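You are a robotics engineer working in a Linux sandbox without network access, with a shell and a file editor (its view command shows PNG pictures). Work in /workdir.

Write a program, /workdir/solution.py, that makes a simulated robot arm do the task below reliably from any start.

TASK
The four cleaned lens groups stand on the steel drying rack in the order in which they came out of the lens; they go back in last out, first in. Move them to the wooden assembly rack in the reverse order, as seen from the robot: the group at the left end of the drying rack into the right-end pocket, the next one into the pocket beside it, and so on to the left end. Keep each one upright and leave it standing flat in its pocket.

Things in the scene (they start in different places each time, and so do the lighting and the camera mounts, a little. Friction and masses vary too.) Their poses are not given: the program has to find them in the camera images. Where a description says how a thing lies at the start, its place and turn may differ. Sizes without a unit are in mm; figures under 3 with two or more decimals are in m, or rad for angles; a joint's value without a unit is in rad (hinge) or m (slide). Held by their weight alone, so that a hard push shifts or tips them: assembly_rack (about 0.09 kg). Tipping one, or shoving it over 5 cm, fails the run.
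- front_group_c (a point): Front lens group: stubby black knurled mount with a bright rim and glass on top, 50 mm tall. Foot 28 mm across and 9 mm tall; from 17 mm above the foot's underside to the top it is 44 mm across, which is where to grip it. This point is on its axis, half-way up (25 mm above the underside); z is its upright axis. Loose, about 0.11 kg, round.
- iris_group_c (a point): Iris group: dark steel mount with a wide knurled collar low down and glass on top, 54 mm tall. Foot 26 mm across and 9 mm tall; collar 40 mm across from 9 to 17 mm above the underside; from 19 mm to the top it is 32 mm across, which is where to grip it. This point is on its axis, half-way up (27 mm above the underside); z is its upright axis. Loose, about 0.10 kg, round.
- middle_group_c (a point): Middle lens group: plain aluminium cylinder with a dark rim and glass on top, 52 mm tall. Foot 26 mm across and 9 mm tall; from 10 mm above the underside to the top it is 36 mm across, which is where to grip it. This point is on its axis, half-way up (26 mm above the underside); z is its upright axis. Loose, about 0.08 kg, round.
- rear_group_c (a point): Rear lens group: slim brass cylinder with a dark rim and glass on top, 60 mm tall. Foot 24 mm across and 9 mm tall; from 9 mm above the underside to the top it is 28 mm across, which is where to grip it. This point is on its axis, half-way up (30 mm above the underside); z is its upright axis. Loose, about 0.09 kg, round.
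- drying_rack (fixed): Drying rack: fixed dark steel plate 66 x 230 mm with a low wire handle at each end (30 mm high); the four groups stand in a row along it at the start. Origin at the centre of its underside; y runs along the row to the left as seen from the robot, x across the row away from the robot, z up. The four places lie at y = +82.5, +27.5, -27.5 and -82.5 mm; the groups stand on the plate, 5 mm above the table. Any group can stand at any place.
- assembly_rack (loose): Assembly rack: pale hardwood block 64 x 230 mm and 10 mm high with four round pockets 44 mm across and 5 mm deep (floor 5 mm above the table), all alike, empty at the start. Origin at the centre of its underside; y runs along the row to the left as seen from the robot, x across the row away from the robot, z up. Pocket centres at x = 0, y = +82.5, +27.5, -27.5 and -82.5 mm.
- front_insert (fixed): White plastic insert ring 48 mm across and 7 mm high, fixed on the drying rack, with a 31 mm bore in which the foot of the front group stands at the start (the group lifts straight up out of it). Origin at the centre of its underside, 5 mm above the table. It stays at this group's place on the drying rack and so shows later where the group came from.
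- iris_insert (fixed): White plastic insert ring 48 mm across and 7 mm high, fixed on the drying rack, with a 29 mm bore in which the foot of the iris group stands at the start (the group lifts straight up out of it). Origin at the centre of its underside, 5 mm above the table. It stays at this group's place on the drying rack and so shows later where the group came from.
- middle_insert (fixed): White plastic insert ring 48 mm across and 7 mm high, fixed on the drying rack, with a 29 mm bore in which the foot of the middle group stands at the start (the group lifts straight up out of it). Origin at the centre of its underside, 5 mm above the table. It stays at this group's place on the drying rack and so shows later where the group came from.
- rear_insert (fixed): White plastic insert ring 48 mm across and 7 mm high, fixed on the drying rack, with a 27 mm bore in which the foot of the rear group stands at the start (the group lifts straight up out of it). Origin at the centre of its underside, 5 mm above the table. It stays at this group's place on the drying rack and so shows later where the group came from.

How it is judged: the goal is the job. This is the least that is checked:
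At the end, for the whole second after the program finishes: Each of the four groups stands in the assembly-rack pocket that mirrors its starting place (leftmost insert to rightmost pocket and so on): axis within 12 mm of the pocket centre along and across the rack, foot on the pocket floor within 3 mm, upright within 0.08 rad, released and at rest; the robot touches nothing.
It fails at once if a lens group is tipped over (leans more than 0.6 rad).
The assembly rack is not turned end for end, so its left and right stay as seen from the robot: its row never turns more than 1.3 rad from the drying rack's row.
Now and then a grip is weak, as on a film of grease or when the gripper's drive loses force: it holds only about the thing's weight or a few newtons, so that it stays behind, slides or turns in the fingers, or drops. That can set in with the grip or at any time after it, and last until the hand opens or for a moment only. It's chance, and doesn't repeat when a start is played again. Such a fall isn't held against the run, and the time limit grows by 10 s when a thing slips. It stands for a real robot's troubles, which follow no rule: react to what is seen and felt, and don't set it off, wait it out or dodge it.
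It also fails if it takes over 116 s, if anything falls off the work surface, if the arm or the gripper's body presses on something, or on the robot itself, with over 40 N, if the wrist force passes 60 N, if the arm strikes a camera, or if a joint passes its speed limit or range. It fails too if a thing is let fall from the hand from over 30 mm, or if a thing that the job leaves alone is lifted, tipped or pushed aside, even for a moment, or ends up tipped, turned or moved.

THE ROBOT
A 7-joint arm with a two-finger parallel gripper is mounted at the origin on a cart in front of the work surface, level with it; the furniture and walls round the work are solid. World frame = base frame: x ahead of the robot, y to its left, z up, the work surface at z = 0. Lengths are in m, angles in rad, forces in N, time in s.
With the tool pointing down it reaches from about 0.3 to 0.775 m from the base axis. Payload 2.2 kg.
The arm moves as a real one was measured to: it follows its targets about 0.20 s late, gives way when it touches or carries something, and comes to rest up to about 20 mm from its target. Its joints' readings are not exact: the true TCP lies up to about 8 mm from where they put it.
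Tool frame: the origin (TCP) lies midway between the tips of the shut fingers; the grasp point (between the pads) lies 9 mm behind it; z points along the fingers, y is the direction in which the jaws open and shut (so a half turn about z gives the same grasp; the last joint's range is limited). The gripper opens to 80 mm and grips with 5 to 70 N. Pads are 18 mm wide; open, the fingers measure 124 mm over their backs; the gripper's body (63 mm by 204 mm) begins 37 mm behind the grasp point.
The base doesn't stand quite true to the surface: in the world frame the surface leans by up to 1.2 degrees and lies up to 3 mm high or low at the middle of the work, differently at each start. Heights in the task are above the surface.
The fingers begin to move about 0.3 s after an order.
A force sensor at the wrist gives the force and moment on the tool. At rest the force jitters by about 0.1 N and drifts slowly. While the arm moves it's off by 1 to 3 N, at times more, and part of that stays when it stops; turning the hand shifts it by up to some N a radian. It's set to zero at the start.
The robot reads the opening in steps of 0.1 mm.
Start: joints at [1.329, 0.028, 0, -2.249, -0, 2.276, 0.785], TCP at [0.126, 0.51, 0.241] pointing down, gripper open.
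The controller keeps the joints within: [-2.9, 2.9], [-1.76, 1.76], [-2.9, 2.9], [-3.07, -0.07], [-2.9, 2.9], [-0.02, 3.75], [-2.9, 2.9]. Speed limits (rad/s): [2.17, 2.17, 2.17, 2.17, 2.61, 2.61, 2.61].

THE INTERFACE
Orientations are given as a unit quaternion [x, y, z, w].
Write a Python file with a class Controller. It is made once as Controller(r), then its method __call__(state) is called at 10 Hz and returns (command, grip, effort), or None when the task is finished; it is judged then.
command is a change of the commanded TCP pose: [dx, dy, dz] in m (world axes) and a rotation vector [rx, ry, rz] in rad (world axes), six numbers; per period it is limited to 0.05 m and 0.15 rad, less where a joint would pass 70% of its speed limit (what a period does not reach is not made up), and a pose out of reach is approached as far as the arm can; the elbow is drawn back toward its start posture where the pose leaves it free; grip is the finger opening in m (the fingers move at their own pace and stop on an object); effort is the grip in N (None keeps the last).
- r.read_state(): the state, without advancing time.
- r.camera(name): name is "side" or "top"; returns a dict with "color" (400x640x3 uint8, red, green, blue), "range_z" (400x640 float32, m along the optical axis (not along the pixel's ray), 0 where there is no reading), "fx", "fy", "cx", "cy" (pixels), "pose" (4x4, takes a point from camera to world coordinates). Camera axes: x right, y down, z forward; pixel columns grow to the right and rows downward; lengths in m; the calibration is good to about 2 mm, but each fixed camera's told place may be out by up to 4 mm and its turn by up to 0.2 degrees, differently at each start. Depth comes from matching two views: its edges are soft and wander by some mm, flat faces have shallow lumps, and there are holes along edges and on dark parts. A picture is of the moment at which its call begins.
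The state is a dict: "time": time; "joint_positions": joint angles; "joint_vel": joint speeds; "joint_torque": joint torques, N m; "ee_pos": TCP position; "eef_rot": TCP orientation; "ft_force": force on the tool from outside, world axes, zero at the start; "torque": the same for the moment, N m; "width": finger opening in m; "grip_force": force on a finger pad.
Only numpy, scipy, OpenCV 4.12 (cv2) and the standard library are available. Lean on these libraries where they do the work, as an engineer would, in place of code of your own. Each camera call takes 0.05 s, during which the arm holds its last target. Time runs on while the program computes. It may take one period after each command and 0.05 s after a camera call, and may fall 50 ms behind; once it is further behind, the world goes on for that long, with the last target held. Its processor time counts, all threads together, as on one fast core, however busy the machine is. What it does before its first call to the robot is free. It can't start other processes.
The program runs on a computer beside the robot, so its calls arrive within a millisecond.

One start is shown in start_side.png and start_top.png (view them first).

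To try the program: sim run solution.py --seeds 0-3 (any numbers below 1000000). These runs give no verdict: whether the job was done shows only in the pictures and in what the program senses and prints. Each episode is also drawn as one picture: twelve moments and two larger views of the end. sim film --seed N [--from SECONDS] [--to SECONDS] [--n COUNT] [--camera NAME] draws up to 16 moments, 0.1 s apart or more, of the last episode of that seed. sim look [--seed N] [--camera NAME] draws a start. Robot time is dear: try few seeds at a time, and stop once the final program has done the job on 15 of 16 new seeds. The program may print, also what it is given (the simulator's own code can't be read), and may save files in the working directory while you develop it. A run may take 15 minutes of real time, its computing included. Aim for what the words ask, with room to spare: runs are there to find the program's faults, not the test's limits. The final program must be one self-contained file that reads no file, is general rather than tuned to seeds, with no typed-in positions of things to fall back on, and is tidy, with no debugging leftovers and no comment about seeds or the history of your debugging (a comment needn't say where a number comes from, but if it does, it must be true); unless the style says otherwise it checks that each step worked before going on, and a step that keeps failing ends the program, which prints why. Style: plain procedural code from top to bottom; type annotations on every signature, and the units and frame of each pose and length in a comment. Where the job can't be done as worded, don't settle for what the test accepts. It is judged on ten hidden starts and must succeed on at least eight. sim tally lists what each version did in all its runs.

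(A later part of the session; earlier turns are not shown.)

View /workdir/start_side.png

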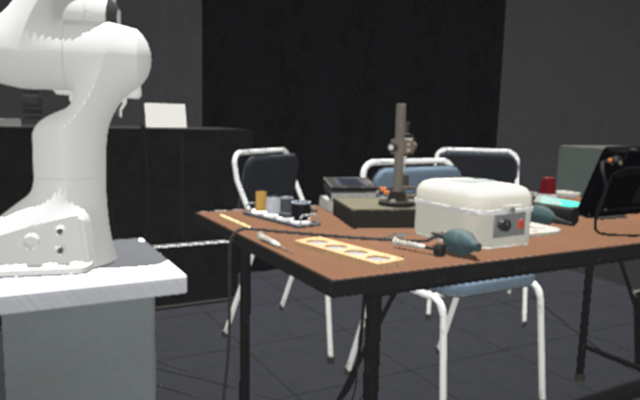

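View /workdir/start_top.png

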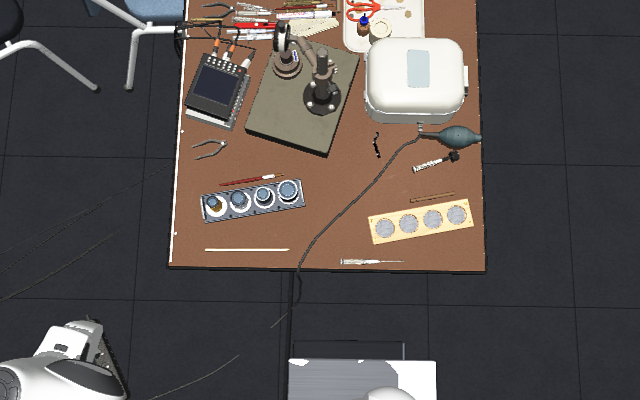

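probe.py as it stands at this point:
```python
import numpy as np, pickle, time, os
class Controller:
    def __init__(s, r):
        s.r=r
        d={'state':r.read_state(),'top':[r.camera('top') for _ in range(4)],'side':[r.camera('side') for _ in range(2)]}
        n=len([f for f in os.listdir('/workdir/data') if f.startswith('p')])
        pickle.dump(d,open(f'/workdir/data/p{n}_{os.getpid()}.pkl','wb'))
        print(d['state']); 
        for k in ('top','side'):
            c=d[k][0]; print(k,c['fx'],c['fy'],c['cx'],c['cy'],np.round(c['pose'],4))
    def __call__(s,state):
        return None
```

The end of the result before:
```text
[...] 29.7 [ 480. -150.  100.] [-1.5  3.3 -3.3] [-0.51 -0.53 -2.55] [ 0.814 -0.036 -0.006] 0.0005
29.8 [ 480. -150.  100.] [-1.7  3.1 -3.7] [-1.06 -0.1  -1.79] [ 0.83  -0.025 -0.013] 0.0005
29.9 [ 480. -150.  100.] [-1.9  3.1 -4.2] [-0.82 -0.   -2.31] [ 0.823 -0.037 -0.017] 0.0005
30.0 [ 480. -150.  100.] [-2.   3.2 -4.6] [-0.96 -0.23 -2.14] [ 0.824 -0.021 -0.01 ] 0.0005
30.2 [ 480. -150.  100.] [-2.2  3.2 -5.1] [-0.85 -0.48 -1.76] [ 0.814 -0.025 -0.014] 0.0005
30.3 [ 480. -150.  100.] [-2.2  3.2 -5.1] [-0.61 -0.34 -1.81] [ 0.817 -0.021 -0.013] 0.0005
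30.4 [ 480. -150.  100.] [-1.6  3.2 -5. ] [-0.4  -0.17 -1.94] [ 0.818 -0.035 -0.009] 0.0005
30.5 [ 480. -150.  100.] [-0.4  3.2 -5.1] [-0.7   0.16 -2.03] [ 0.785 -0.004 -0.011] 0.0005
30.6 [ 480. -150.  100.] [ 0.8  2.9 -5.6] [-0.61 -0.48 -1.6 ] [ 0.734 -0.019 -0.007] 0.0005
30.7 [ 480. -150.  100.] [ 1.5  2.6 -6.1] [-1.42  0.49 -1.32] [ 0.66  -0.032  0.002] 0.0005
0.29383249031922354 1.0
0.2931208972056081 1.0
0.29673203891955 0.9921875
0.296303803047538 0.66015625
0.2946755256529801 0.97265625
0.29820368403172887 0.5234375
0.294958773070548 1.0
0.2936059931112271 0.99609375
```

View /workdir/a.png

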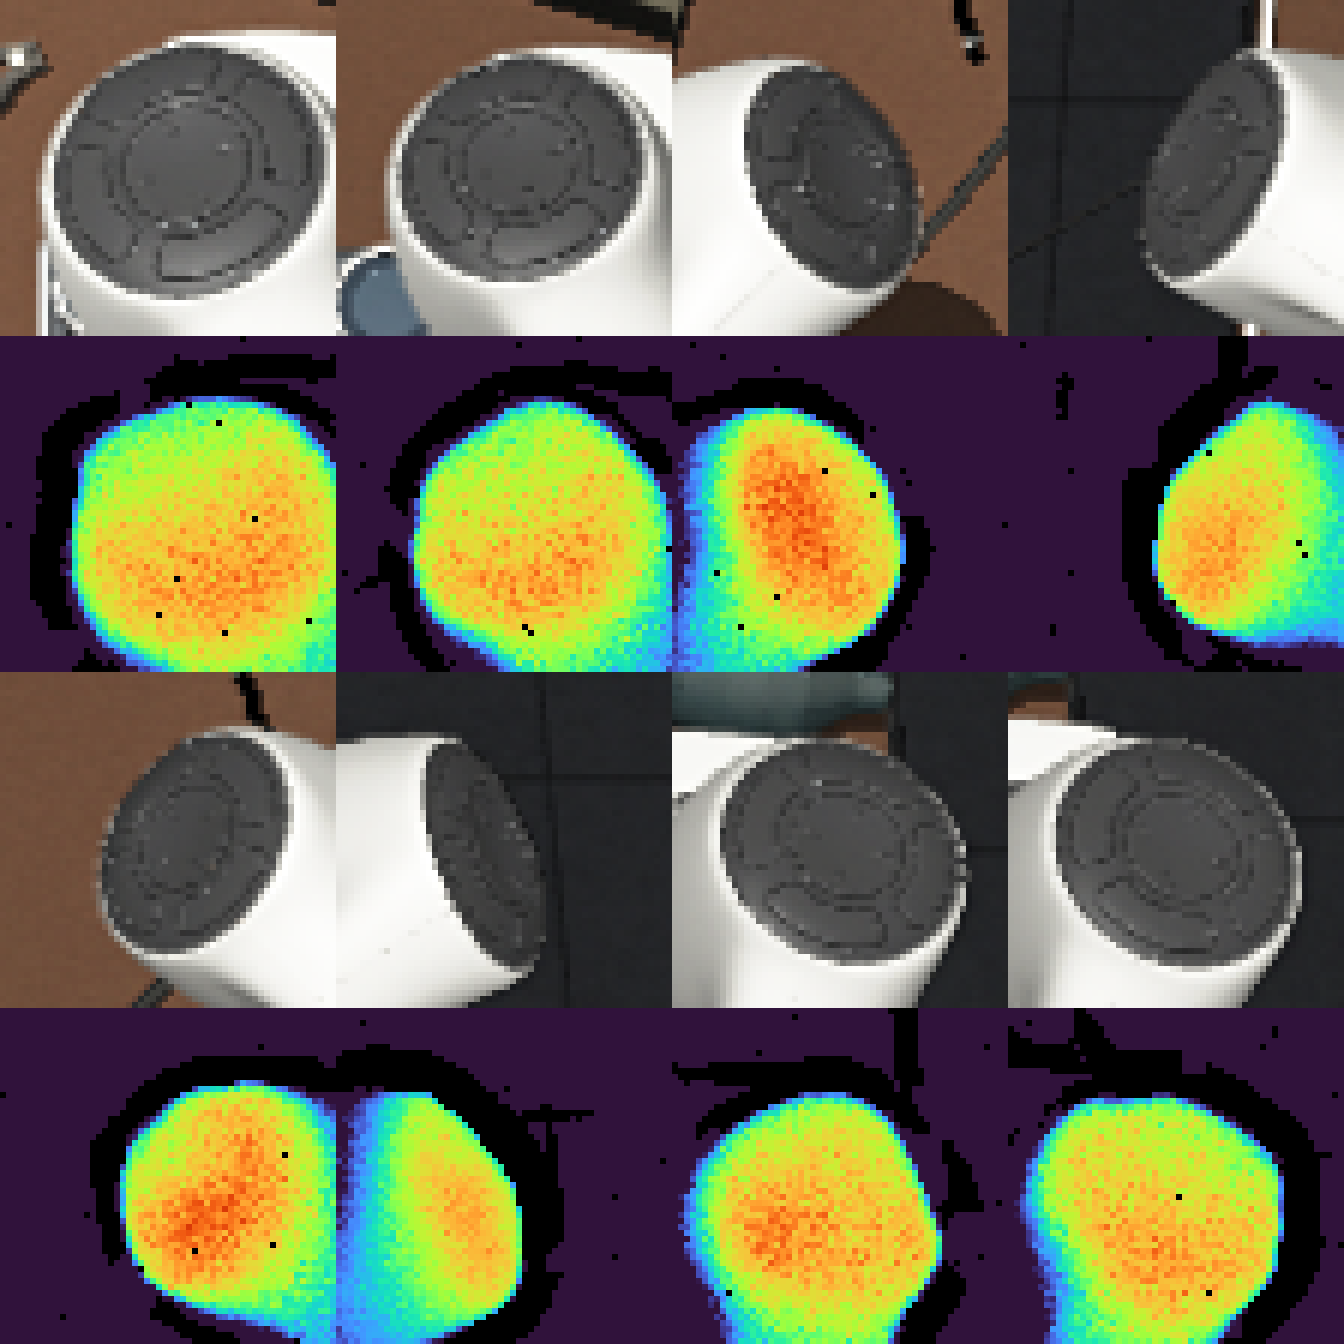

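```bash
cd /workdir; cat > view5.py <<'E'
import pickle,cv2,numpy as np,glob
from scipy.spatial.transform import Rotation as R
from scipy.ndimage import map_coordinates
from scipy.optimize import least_squares,nnls,minimize
log,pics=pickle.load(open('/workdir/data/e1.pkl','rb'))
np.set_printoptions(suppress=True,linewidth=200,precision=3)
def cloud(c):
    zz=c['range_z'];V,U=np.indices(zz.shape)
    return np.stack([(U-c['cx'])/c['fx']*zz,(V-c['cy'])/c['fy']*zz,zz],-1)@c['pose'][:3,:3].T+c['pose'][:3,3]
def samp(c,img,P):
    q=(P-c['pose'][:3,3])@c['pose'][:3,:3]
    return map_coordinates(img,[q[...,1]/q[...,2]*c['fy']+c['cy'],q[...,0]/q[...,2]*c['fx']+c['cx']],order=1)
for st,c,s in pics[1:]:
    R6=(R.from_quat(st['eef_rot'])*R.from_euler('z',np.pi/4-st['joint_positions'][6])).as_matrix()
    L=(cloud(c)-st['ee_pos'])@R6
    m=(np.hypot(L[...,0],L[...,1])<.025)&(abs(L[...,2]+.295)<.02)
    Q=L[m];w=np.linalg.lstsq(np.c_[Q[:,:2],np.ones(len(Q))],Q[:,2],rcond=None)[0]
    a=np.linspace(0,2*np.pi,36,endpoint=False);r=np.arange(.025,.05,.0005)
    X=np.cos(a)[:,None]*r;Y=np.sin(a)[:,None]*r
    P=np.stack([X,Y,w[2]+.002+.12*X],-1)@R6.T+st['ee_pos']
    pr=samp(c,c['color'].min(2).astype(float),P);g=np.gradient(pr,axis=1);i=g.argmax(1);ok=g.max(1)>8
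    E=np.c_[np.cos(a),np.sin(a)][ok]*r[i][ok,None]
    f=least_squares(lambda x:np.linalg.norm(E-x[:2],axis=1)-x[2],[0,0,.037],loss='soft_l1',f_scale=.0005)
    print(w*[1,1,1e3],f.x*1e3,ok.sum(),(f.fun*1e3).round(1))
# FIR
p=np.array([l[1] for l in log]);e=np.array([l[0]['ee_pos'] for l in log])
dp=np.diff(p,axis=0);de=np.diff(e,axis=0)
idx=[k for k in list(range(8,38))+list(range(44,60))+list(range(272,298))]
A=np.vstack([np.stack([dp[k-j] for j in range(7)],1) for k in idx]);b=np.concatenate([de[k] for k in idx]);print(nnls(A,b))
# glass profiles
for f in sorted(glob.glob('data/p*.pkl'))[:4]:
    d=pickle.load(open(f,'rb'));c=d['top'][0];P=cloud(c)
    m=((c['range_z']>0)&(P[...,2]>.04)&(P[...,2]<.09)&(P[...,0]>.35)&(P[...,0]<.6)).astype(np.uint8)
    n,l,stt,ce=cv2.connectedComponentsWithStats(m);col=c['color'].astype(float)
    for i in range(1,n):
        if stt[i,4]<40: continue
        p0=np.median(P[l==i],0);a=np.linspace(0,2*np.pi,36,endpoint=False);r=np.arange(0,.026,.001)
        def prof(x,img): return samp(c,img,np.stack([x[0]+np.cos(a)[:,None]*r,x[1]+np.sin(a)[:,None]*r,p0[2]+0*a[:,None]*r],-1))
        bl=col[...,2]-col[...,0]
        cs=[p0[:2]+[dx,dy] for dx in np.arange(-8,8.1,1)*1e-3 for dy in np.arange(-8,8.1,1)*1e-3]
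        x=min(cs,key=lambda x:prof(x,bl).var(0)[:20].sum())
        print(x,'\n  ',prof(x,bl).mean(0).round(),'\n  ',prof(x,col[...,1]).mean(0).round())
E
python3 view5.py
```

```text
[   0.216   -0.021 -294.453] [ 2.285  3.274 33.378] 36 [-1.  -0.6 -0.1  0.5 -0.2 -0.4  0.1  0.3  0.5  5.9  7.9 -0.   1.1 -0.2 -0.5 -0.3 -0.6 -0.5 -0.9 -0.9 -0.   0.3 -0.   0.1  0.1  0.5  0.8  0.5  0.1  0.6  0.   0.4 -0.3 -0.5 -0.2 -0.4]
[   0.2     -0.001 -293.819] [ 1.679  3.126 33.194] 36 [-0.7 -2.8 -0.3 -0.2  1.  -0.2 -0.2  1.3  1.   6.2  8.6  0.   0.1  0.2 -0.2 -0.6 -1.  -0.4 -0.9 -0.4 -0.5 -0.1  0.1  0.3  0.4  0.8  0.7  0.5  0.7 -0.2  0.3  0.3 -0.3 -0.4 -0.  -0.6]
[   0.22     0.089 -296.35 ] [ 1.553  1.006 33.784] 22 [-0.1  0.7 -0.   0.3  1.6 -0.1 -0.4 -0.2 -0.6  0.  -0.4 -0.9 -0.5  0.9  0.7  0.5  0.8  0.5  0.7 -0.6 -0.5 -3.3]
[   0.199    0.056 -294.11 ] [ 5.099  4.534 35.055] 21 [ 8.6 -1.6 -0.2 -0.6  1.   1.2  1.4 -0.9  0.2 -1.8 -1.4 -0.2 -0.6  0.4  0.7  0.3  0.7 -0.   0.6 -0.4 -1.1]
[   0.241   -0.054 -295.946] [ 1.093  3.646 33.095] 27 [-1.2 -2.1  0.2  0.1  1.1  1.3  1.   0.4 -0.1  1.  -1.4 -0.8 -1.1 -0.9 -0.3 -0.7 -0.2 -0.2  1.2  1.4  1.6  1.2  0.7  0.1 -0.1 -0.4 -3.5]
[   0.298   -0.022 -291.561] [ 7.77   3.878 35.01 ] 20 [-0.9  0.1  0.   1.3  0.5  0.  -1.1 -0.  -0.1  0.1  0.7 -1.5 -0.9 -1.4  3.3 -0.1  1.7  0.9  0.1 -1.9]
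[   0.167    0.016 -294.943] [ 0.574  0.752 33.299] 32 [-0.9 -2.2 -1.2 -0.2  0.3 -0.1  1.   0.6  0.7  0.3  0.5  0.2  0.3 -0.  -0.9 -0.7 -0.6 -1.5 -0.4 -0.4 -0.9  0.1  0.6  0.5 14.5  0.8  0.2  0.1 -0.1  0.3  0.1 -0.7]
[   0.179   -0.005 -294.248] [ 1.201  0.865 33.288] 29 [-2.3 -1.1 -0.5  0.2  0.4  1.1  0.8  0.6  0.9  0.6 -0.7 -0.4 -0.7 -0.6  0.1 -0.4 -0.3 -0.3 -0.4  0.6 -0.1  0.3  1.1  0.9  0.6 -0.1  0.1 -0.1 -0.9]
(array([0.209, 0.   , 0.676, 0.129, 0.   , 0.   , 0.   ]), 0.00809587283511732)
[ 0.487 -0.194] 
   [29. 29. 30. 30. 30. 30. 30. 30. 30. 30. 28. 26. 24. 22. 18. 11.  3. -3. -6. -6. -6. -6. -6. -6. -5. -8.] 
   [114. 113. 113. 113. 113. 114. 114. 114. 114. 111. 103.  93.  83.  74.  65.  55.  55.  74.  97. 116. 129. 135. 138. 142. 146. 146.]
[ 0.475 -0.147] 
   [ 30.  30.  30.  29.  28.  26.  23.  20.  17.  16.  14.  12.   8.   6.   3.  -0.  -5. -10. -13. -16. -17. -17. -17. -18. -20. -22.] 
   [115. 115. 114. 112. 109. 100.  90.  83.  81.  86.  92.  94.  94.  99. 105. 112. 119. 126. 130. 132. 132. 133. 135. 133. 131. 130.]
[ 0.453 -0.09 ] 
   [30. 30. 30. 30. 30. 30. 30. 30. 30. 31. 31. 31. 31. 29. 26. 24. 23. 20. 12.  1. -7. -9. -7. -4. -2. -3.] 
   [115. 115. 115. 115. 115. 115. 115. 115. 115. 115. 116. 116. 114. 104.  89.  79.  76.  84. 113. 163. 202. 196. 151. 109.  97. 104.]
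[ 0.436 -0.038] 
   [33. 33. 32. 32. 32. 31. 31. 31. 30. 29. 26. 22. 14.  4. -3. -6. -4. -1. -0.  0.  0.  0.  1.  1. -1. -3.] 
   [115. 115. 115. 115. 115. 115. 116. 117. 114. 104.  90.  83. 103. 145. 179. 181. 156. 127. 114. 112. 111. 113. 113. 114. 119. 121.]
[0.519 0.286] 
   [ 40.  40.  39.  39.  40.  40.  40.  40.  40.  40.  40.  40.  40.  38.  35.  33.  31.  25.  15.   5.   0.  -3.  -6.  -7.  -8. -10.] 
   [140. 140. 140. 139. 139. 139. 139. 139. 139. 140. 140. 142. 140. 131. 117. 103.  97. 109. 143. 195. 231. 230. 182. 125.  98. 102.]
[0.521 0.232] 
   [ 41.  41.  40.  40.  40.  40.  40.  40.  40.  39.  38.  35.  33.  29.  24.  15.   6.   1.  -0.   0.  -1.  -3.  -6.  -9. -11. -13.] 
   [138. 138. 137. 137. 137. 138. 138. 139. 139. 136. 127. 117. 105.  94.  81.  71.  77. 102. 132. 151. 156. 151. 145. 139. 136. 134.]
[0.522 0.176] 
   [ 40.  40.  40.  40.  41.  41.  41.  40.  39.  36.  32.  28.  21.  12.   4.   1.   1.   2.   3.   3.   3.  -0.  -4.  -7.  -9. -10.] 
   [134. 134. 135. 135. 135. 136. 137. 136. 130. 115. 102. 105. 127. 166. 199. 202. 162. 120. 106. 108. 113. 118. 121. 122. 124. 124.]
[0.529 0.121] 
   [ 41.  41.  40.  40.  39.  38.  35.  31.  26.  23.  19.  16.  13.   8.   2.  -5. -13. -23. -30. -35. -36. -35. -34. -33. -33. -32.] 
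   [129. 130. 129. 128. 124. 118. 110. 102.  95.  98. 107. 111. 114. 120. 124. 127. 130. 132. 136. 138. 138. 137. 135. 134. 135. 138.]
[ 0.476 -0.226] 
   [41. 41. 41. 41. 41. 41. 41. 42. 42. 41. 38. 34. 32. 30. 25. 16.  7.  2.  0. -1. -1. -1. -1. -0. -1. -3.] 
   [140. 140. 140. 140. 140. 140. 141. 141. 142. 138. 126. 110. 101.  96.  86.  73.  70.  84. 106. 120. 126. 134. 141. 149. 153. 153.]
[ 0.466 -0.172] 
   [41. 41. 41. 41. 42. 42. 42. 41. 39. 36. 33. 30. 22. 11.  3.  1.  2.  4.  5.  4.  4.  4.  4.  5.  4.  2.] 
   [147. 147. 147. 147. 147. 147. 149. 150. 144. 130. 114. 109. 128. 165. 196. 193. 165. 130. 109. 107. 110. 115. 122. 129. 136. 141.]
[ 0.459 -0.123] 
   [ 42.  41.  40.  39.  37.  35.  30.  27.  25.  22.  20.  18.  15.  13.  11.   9.   6.   2.  -4.  -9. -11. -13. -16. -19. -20. -19.] 
   [149. 145. 142. 138. 132. 125. 116. 112. 116. 122. 124. 128. 134. 137. 137. 137. 137. 137. 139. 144. 151. 154. 153. 149. 143. 142.]
[ 0.443 -0.063] 
   [40. 39. 40. 40. 40. 40. 40. 40. 40. 41. 41. 40. 39. 37. 34. 32. 31. 29. 21. 11.  5.  2.  3.  4.  4.  1.] 
   [162. 162. 162. 162. 162. 162. 162. 162. 162. 162. 163. 164. 160. 145. 128. 117. 116. 127. 160. 199. 221. 213. 181. 132. 102. 106.]
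[0.484 0.172] 
   [36. 36. 37. 37. 37. 37. 37. 37. 36. 34. 31. 25. 16.  6. -2. -3. -0.  2.  4.  4.  5.  5.  2. -2. -5. -7.] 
   [114. 115. 115. 115. 115. 115. 115. 116. 112. 101.  88.  86. 103. 143. 186. 185. 147. 111.  93.  88.  90.  94.  97. 100. 100.  99.]
[0.478 0.282] 
   [36. 36. 36. 36. 36. 36. 36. 36. 36. 36. 36. 36. 36. 33. 30. 28. 26. 23. 16.  7.  1. -2. -3. -3. -6. -8.] 
   [125. 125. 126. 126. 126. 126. 127. 127. 127. 127. 128. 128. 125. 114.  98.  87.  87.  98. 132. 182. 218. 205. 156. 102.  74.  75.]
[0.484 0.23 ] 
   [ 37.  37.  37.  37.  37.  36.  34.  32.  29.  24.  17.  11.   7.   1.  -5. -11. -15. -17. -18. -20. -22. -24. -25. -25. -24. -23.] 
   [121. 121. 121. 123. 123. 118. 111. 102.  89.  77.  70.  74.  84.  97. 105. 110. 113. 118. 118. 114. 111. 109. 109. 111. 114. 118.]
[0.475 0.337] 
   [36. 36. 36. 36. 36. 36. 36. 36. 36. 36. 34. 31. 28. 25. 19. 11.  4.  0.  0.  2.  2.  2.  1. -1. -5. -8.] 
   [133. 133. 133. 133. 133. 134. 134. 134. 134. 132. 125. 113. 102.  91.  77.  67.  73.  89. 105. 112. 115. 119. 124. 129. 134. 142.]
```

```bash
cd /workdir; sim run probe.py --seeds 6-19 | grep -c ran; cat > perc.py <<'E'
from dataclasses import dataclass
import cv2
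import numpy as np
from scipy.ndimage import gaussian_filter, map_coordinates
from scipy.optimize import least_squares
from scipy.spatial.transform import Rotation

GROUPS = {"front": (0.044, 0.050, True), "iris": (0.032, 0.054, True), "middle": (0.036, 0.052, False), "rear": (0.028, 0.060, False)}
PLACES = np.array([0.0825, 0.0275, -0.0275, -0.0825])
FLOOR=.005
def point_cloud(view):
    depth = np.where(view["range_z"] > 0, view["range_z"], np.nan)
    row, col = np.indices(depth.shape)
    rays = np.dstack([(col - view["cx"]) / view["fx"], (row - view["cy"]) / view["fy"], np.ones(depth.shape)])
    return (rays * depth[..., None]) @ view["pose"][:3, :3].T + view["pose"][:3, 3]
def sample(view, image, points):
    local = (points - view["pose"][:3, 3]) @ view["pose"][:3, :3]
    pixels = local[..., :2] / local[..., 2:] * [view["fx"], view["fy"]] + [view["cx"], view["cy"]]
    return cv2.remap(image.astype(np.float32), pixels.astype(np.float32), None, cv2.INTER_LINEAR)
def grid(centre, half, step):
    x, y = np.meshgrid(*(np.arange(-round(h / step), round(h / step) + 1) * step for h in half), indexing="ij")
    return np.dstack([x, y, np.zeros_like(x)]) + centre
def find_table(view):
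    points = point_cloud(view).reshape(-1, 3)
    points = points[(abs(points[:, 2]) < 0.025) & (points[:, 0] > 0.3) & (points[:, 0] < 0.7)][::5]
    fit = least_squares(lambda p: points[:, :2] @ p[:2] + p[2] - points[:, 2], np.zeros(3), loss="cauchy", f_scale=0.003)
    table = np.eye(4)
    table[:3, :3] = Rotation.align_vectors([[-fit.x[0], -fit.x[1], 1]], [[0, 0, 1]])[0].as_matrix()
    table[2, 3] = fit.x[2]
    return table
def find_group(view, name, centre, half):
    diameter, height, bright = GROUPS[name]
    radius = np.linalg.norm(grid(np.zeros(3), (diameter / 2,) * 2, 0.001), axis=2)[..., None]
    glass = diameter / 2 - 0.0035
    rim = [0, 225] if bright else [0, 60]
    pattern = np.select([radius < 0.74 * glass, radius < glass], [[120, 140], [90, 100]], rim)
    pattern = gaussian_filter(pattern.astype(np.float32), (1, 1, 0), mode="nearest")
    points = grid(centre + [0, 0, height], np.add(half, diameter / 2), 0.001)
    red, green, blue = cv2.split(sample(view, view["color"], points))
    score = cv2.matchTemplate(np.dstack([3 * (blue - red), green]), pattern, cv2.TM_CCOEFF_NORMED, mask=(radius[...,0] < diameter / 2).astype(np.uint8))
    k=len(pattern)//2
    points=points[k:-k,k:-k]
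    tall=abs(sample(view, point_cloud(view)[...,2], points)-centre[2]-height)>0.02
    score[tall|~np.isfinite(score)]=0
    best=np.unravel_index(score.argmax(),score.shape)
    return points[best]-[0,0,height],score[best],score,points
def woodness(view):
    r,g,b=cv2.split(view['color'].astype(np.float32))
    return g-b
E
cat > t1.py <<'E'
from perc import *
import pickle,glob,time
np.set_printoptions(suppress=True,linewidth=200,precision=3)
ims=[]
for f in sorted(glob.glob('data/p*.pkl')):
    d=pickle.load(open(f,'rb'));c=d['top'][0];t=time.time()
    T=find_table(c);c['pose']=np.linalg.inv(T)@c['pose']
    res={n:find_group(c,n,np.array([.5,0,.005]),(.17,.45)) for n in GROUPS}
    P=np.array([res[n][0] for n in res]);P=P[np.argsort(-P[:,1])]
    sec=[res[n][2][np.linalg.norm(res[n][3][...,:2]-res[n][0][:2],axis=2)>.02].max() for n in res]
    ax=(P[0]-P[3]);ax/=np.linalg.norm(ax)
    print(f,np.array([res[n][1] for n in res]),np.array(sec),P.mean(0)[:2],round(np.arctan2(-ax[0],ax[1]),2),abs((P-P.mean(0)-PLACES[:,None]*ax)*1e3).max().round(1),round(time.time()-t,2))
    im=sample(c,c['color'],grid(np.array([.52,.07,.01]),(.2,.38),.0025))[::-1,::-1]
    w=sample(c,woodness(c),grid(np.array([.52,.07,.01]),(.2,.38),.0025))[::-1,::-1]
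    ims.append(np.hstack([im[...,::-1],np.dstack([np.clip(w*2.5+30,0,255)]*3)]).astype(np.uint8))
while len(ims)%3: ims.append(ims[0]*0)
cv2.imwrite('a.png',np.vstack([np.hstack(ims[i:i+3]) for i in range(0,len(ims),3)]))
E
python3 t1.py
```

View /workdir/a.png

```text
14
data/p0_861.pkl [0.965 0.934 0.881 0.803] [0.717 0.674 0.786 0.773] [ 0.46  -0.116] 0.31 0.4 0.49
data/p10_1153.pkl [0.938 0.932 0.861 0.809] [0.753 0.691 0.777 0.797] [0.509 0.266] 0.05 40.4 0.47
data/p11_1156.pkl [0.941 0.944 0.851 0.861] [0.709 0.683 0.837 0.826] [0.518 0.237] 0.04 27.5 0.45
data/p12_1169.pkl [0.904 0.925 0.916 0.864] [0.613 0.666 0.766 0.796] [ 0.443 -0.137] 0.07 0.4 0.45
data/p13_1175.pkl [0.956 0.941 0.898 0.833] [0.714 0.684 0.807 0.802] [ 0.468 -0.09 ] 0.29 27.1 0.44
data/p14_1172.pkl [0.942 0.935 0.894 0.82 ] [0.664 0.606 0.768 0.814] [ 0.458 -0.129] 0.1 0.4 0.45
data/p15_1204.pkl [0.898 0.936 0.888 0.797] [0.625 0.608 0.801 0.788] [0.508 0.285] 0.13 0.5 0.45
data/p16_1196.pkl [0.932 0.949 0.905 0.825] [0.682 0.67  0.805 0.799] [ 0.443 -0.144] 0.13 0.7 0.44
data/p17_1193.pkl [0.923 0.928 0.931 0.86 ] [0.644 0.656 0.818 0.857] [0.44 0.3 ] 0.04 28.0 0.43
data/p18_1213.pkl [0.936 0.932 0.876 0.872] [0.725 0.672 0.794 0.757] [ 0.509 -0.147] 0.05 39.8 0.43
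data/p19_1226.pkl [0.942 0.943 0.913 0.854] [0.687 0.687 0.78  0.76 ] [ 0.458 -0.175] 0.04 40.9 0.45
data/p1_858.pkl [0.951 0.946 0.878 0.819] [0.726 0.685 0.795 0.756] [0.519 0.231] 0.02 27.7 0.44
data/p2_866.pkl [0.936 0.919 0.921 0.827] [0.649 0.716 0.765 0.79 ] [ 0.465 -0.171] 0.2 27.7 0.44
data/p3_863.pkl [0.945 0.935 0.877 0.78 ] [0.746 0.654 0.803 0.765] [0.476 0.282] 0.05 28.0 0.45
data/p4_896.pkl [0.942 0.955 0.91  0.836] [0.696 0.664 0.819 0.823] [0.488 0.222] 0.04 0.5 0.45
data/p5_899.pkl [0.897 0.916 0.904 0.825] [0.642 0.623 0.776 0.756] [ 0.45  -0.129] 0.1 0.4 0.44
data/p6_1122.pkl [0.902 0.913 0.934 0.887] [0.653 0.703 0.87  0.825] [0.516 0.19 ] 0.13 0.4 0.44
data/p7_1123.pkl [0.929 0.921 0.912 0.863] [0.65  0.718 0.834 0.825] [ 0.445 -0.139] 0.09 27.4 0.43
data/p8_1125.pkl [0.899 0.925 0.912 0.878] [0.573 0.575 0.829 0.763] [ 0.472 -0.13 ] 0.26 0.7 0.44
data/p9_1121.pkl [0.874 0.921 0.9   0.812] [0.673 0.634 0.755 0.763] [0.526 0.306] 0.26 0.7 0.44
```

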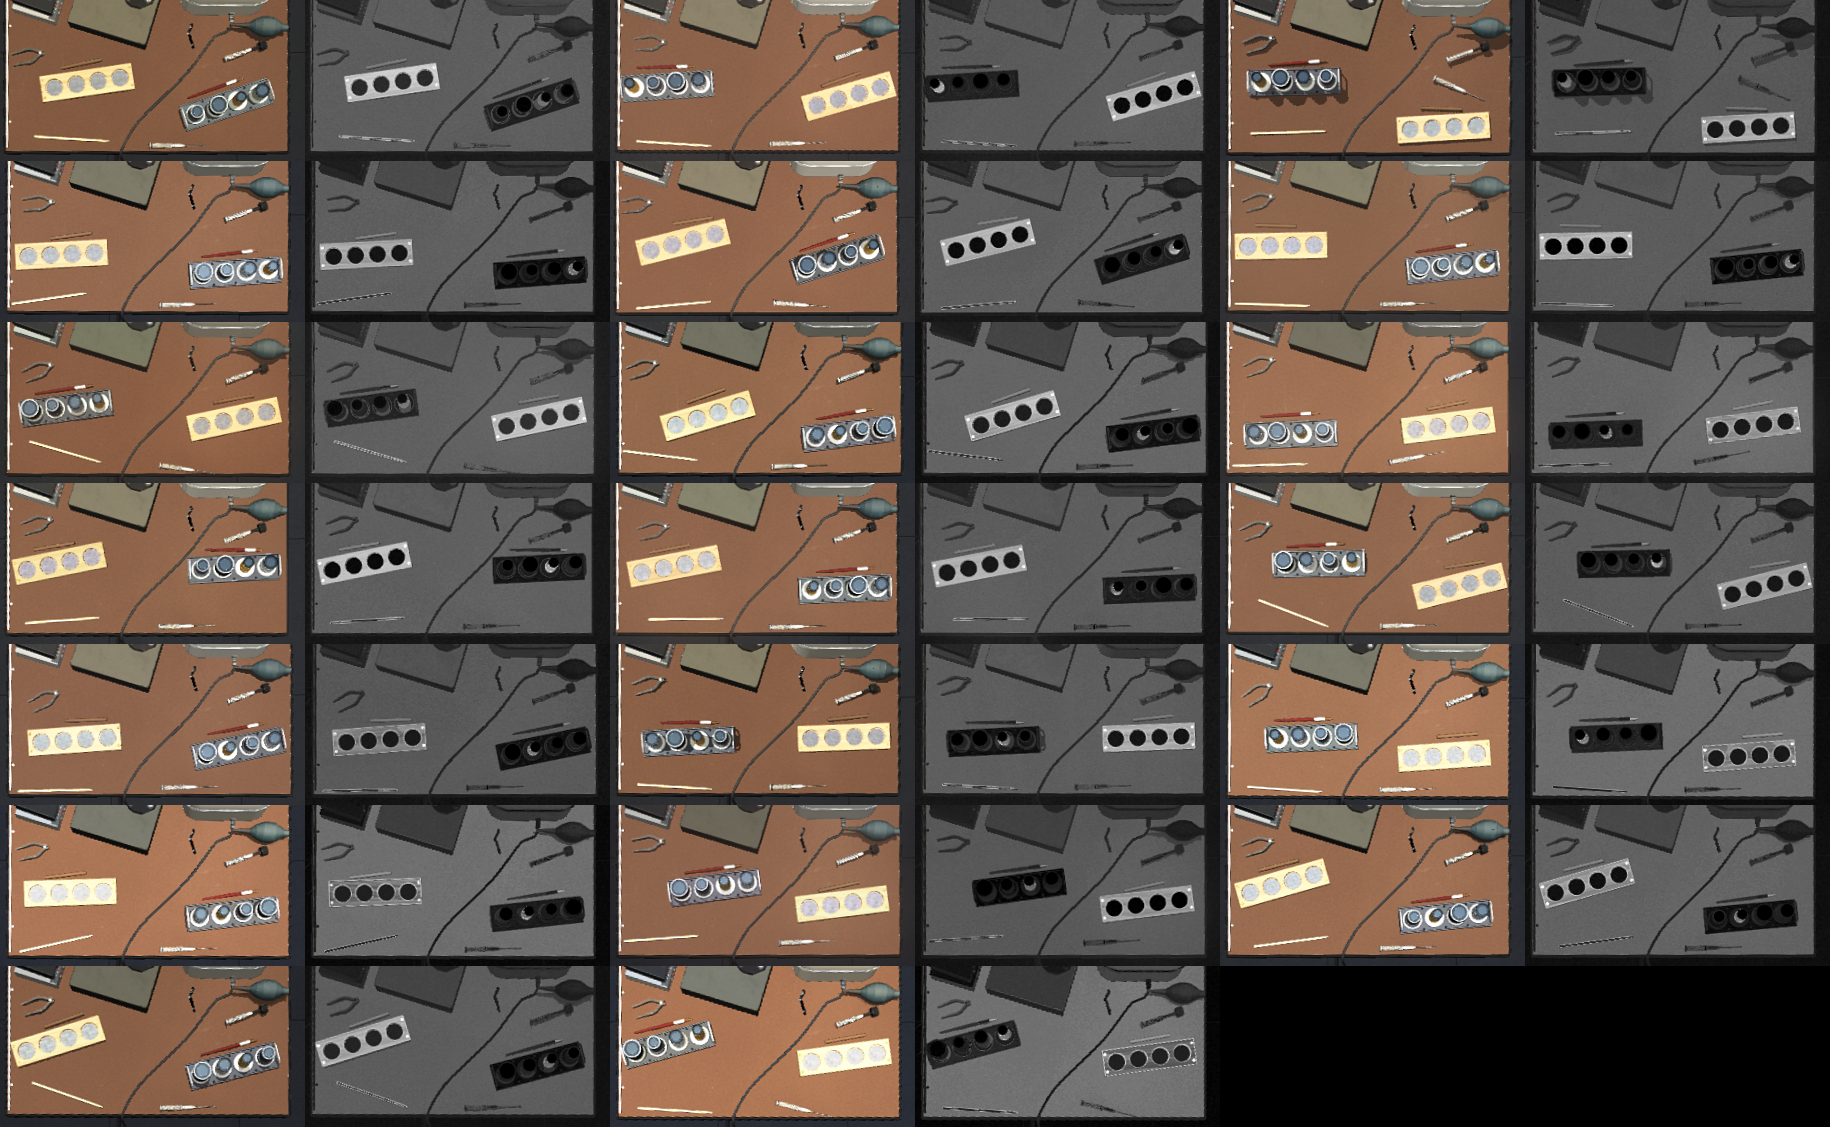

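```bash
cd /workdir; cat > t2.py <<'E'
from perc import *
import pickle,glob,time
np.set_printoptions(suppress=True,linewidth=200,precision=3)
prof={n:[] for n in GROUPS}
for f in sorted(glob.glob('data/p*.pkl')):
    d=pickle.load(open(f,'rb'));c=d['top'][0]
    T=find_table(c);c['pose']=np.linalg.inv(T)@c['pose']
    got=[]
    for n in GROUPS:
        _,_,s,pts=find_group(c,n,np.array([.5,0,.005]),(.17,.45))
        for g in got: s[np.linalg.norm(pts[...,:2]-g[:2],axis=2)<.025]=0
        p=pts[np.unravel_index(s.argmax(),s.shape)];got.append(p)
        a=np.linspace(0,2*np.pi,36,endpoint=False)[:,None];r=np.arange(0,.026,.001)
        im=sample(c,c['color'],p+np.dstack([np.cos(a)*r,np.sin(a)*r,0*a*r])).mean(0)
        prof[n].append(np.c_[im[:,2]-im[:,0],im[:,1]])
    P=np.array(got);P=P[np.argsort(-P[:,1])];P[:,2]=0;ax=(P[0]-P[3]);ax/=np.linalg.norm(ax);print(abs((P-P.mean(0)-PLACES[:,None]*ax)*1e3).max().round(1),end=' ')
for n in prof: print(n);print(np.mean(prof[n],0).T.round())
E
python3 t2.py
```

```text
0.4 0.3 0.5 0.4 0.7 0.4 0.5 0.7 0.1 0.7 0.7 0.0 0.6 0.9 0.5 0.4 0.4 0.4 0.7 0.7 front
[[ 37.  37.  37.  37.  37.  38.  38.  38.  38.  38.  38.  38.  37.  34.  31.  29.  28.  25.  18.  10.   4.   1.  -0.  -2.  -5.  -9.]
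 [140. 141. 141. 141. 141. 141. 141. 141. 141. 141. 142. 142. 139. 129. 113. 101.  97. 109. 142. 190. 222. 211. 165. 118.  98. 101.]]
iris
[[ 38.  38.  38.  38.  38.  38.  38.  38.  36.  34.  30.  25.  18.   9.   3.   1.   1.   1.   1.   1.  -0.  -1.  -3.  -5.  -7.  -9.]
 [139. 139. 139. 140. 140. 140. 141. 140. 135. 121. 107. 106. 130. 172. 206. 204. 168. 128. 107. 103. 107. 111. 115. 118. 123. 127.]]
middle
[[ 38.  38.  38.  38.  38.  38.  38.  38.  38.  37.  35.  32.  29.  26.  21.  12.   4.   0.  -1.  -1.  -1.  -2.  -4.  -6.  -8. -11.]
 [139. 139. 139. 139. 139. 140. 140. 141. 141. 137. 128. 115. 103.  94.  81.  70.  73.  92. 115. 130. 137. 140. 143. 146. 147. 148.]]
rear
[[ 38.  38.  38.  38.  38.  38.  37.  35.  32.  28.  21.  11.  -1. -12. -19. -21. -21. -20. -19. -18. -18. -18. -19. -19. -20. -20.]
 [139. 139. 139. 139. 140. 141. 139. 131. 116.  98.  81.  69.  74.  96. 120. 136. 141. 141. 142. 143. 146. 149. 151. 153. 155. 156.]]
```

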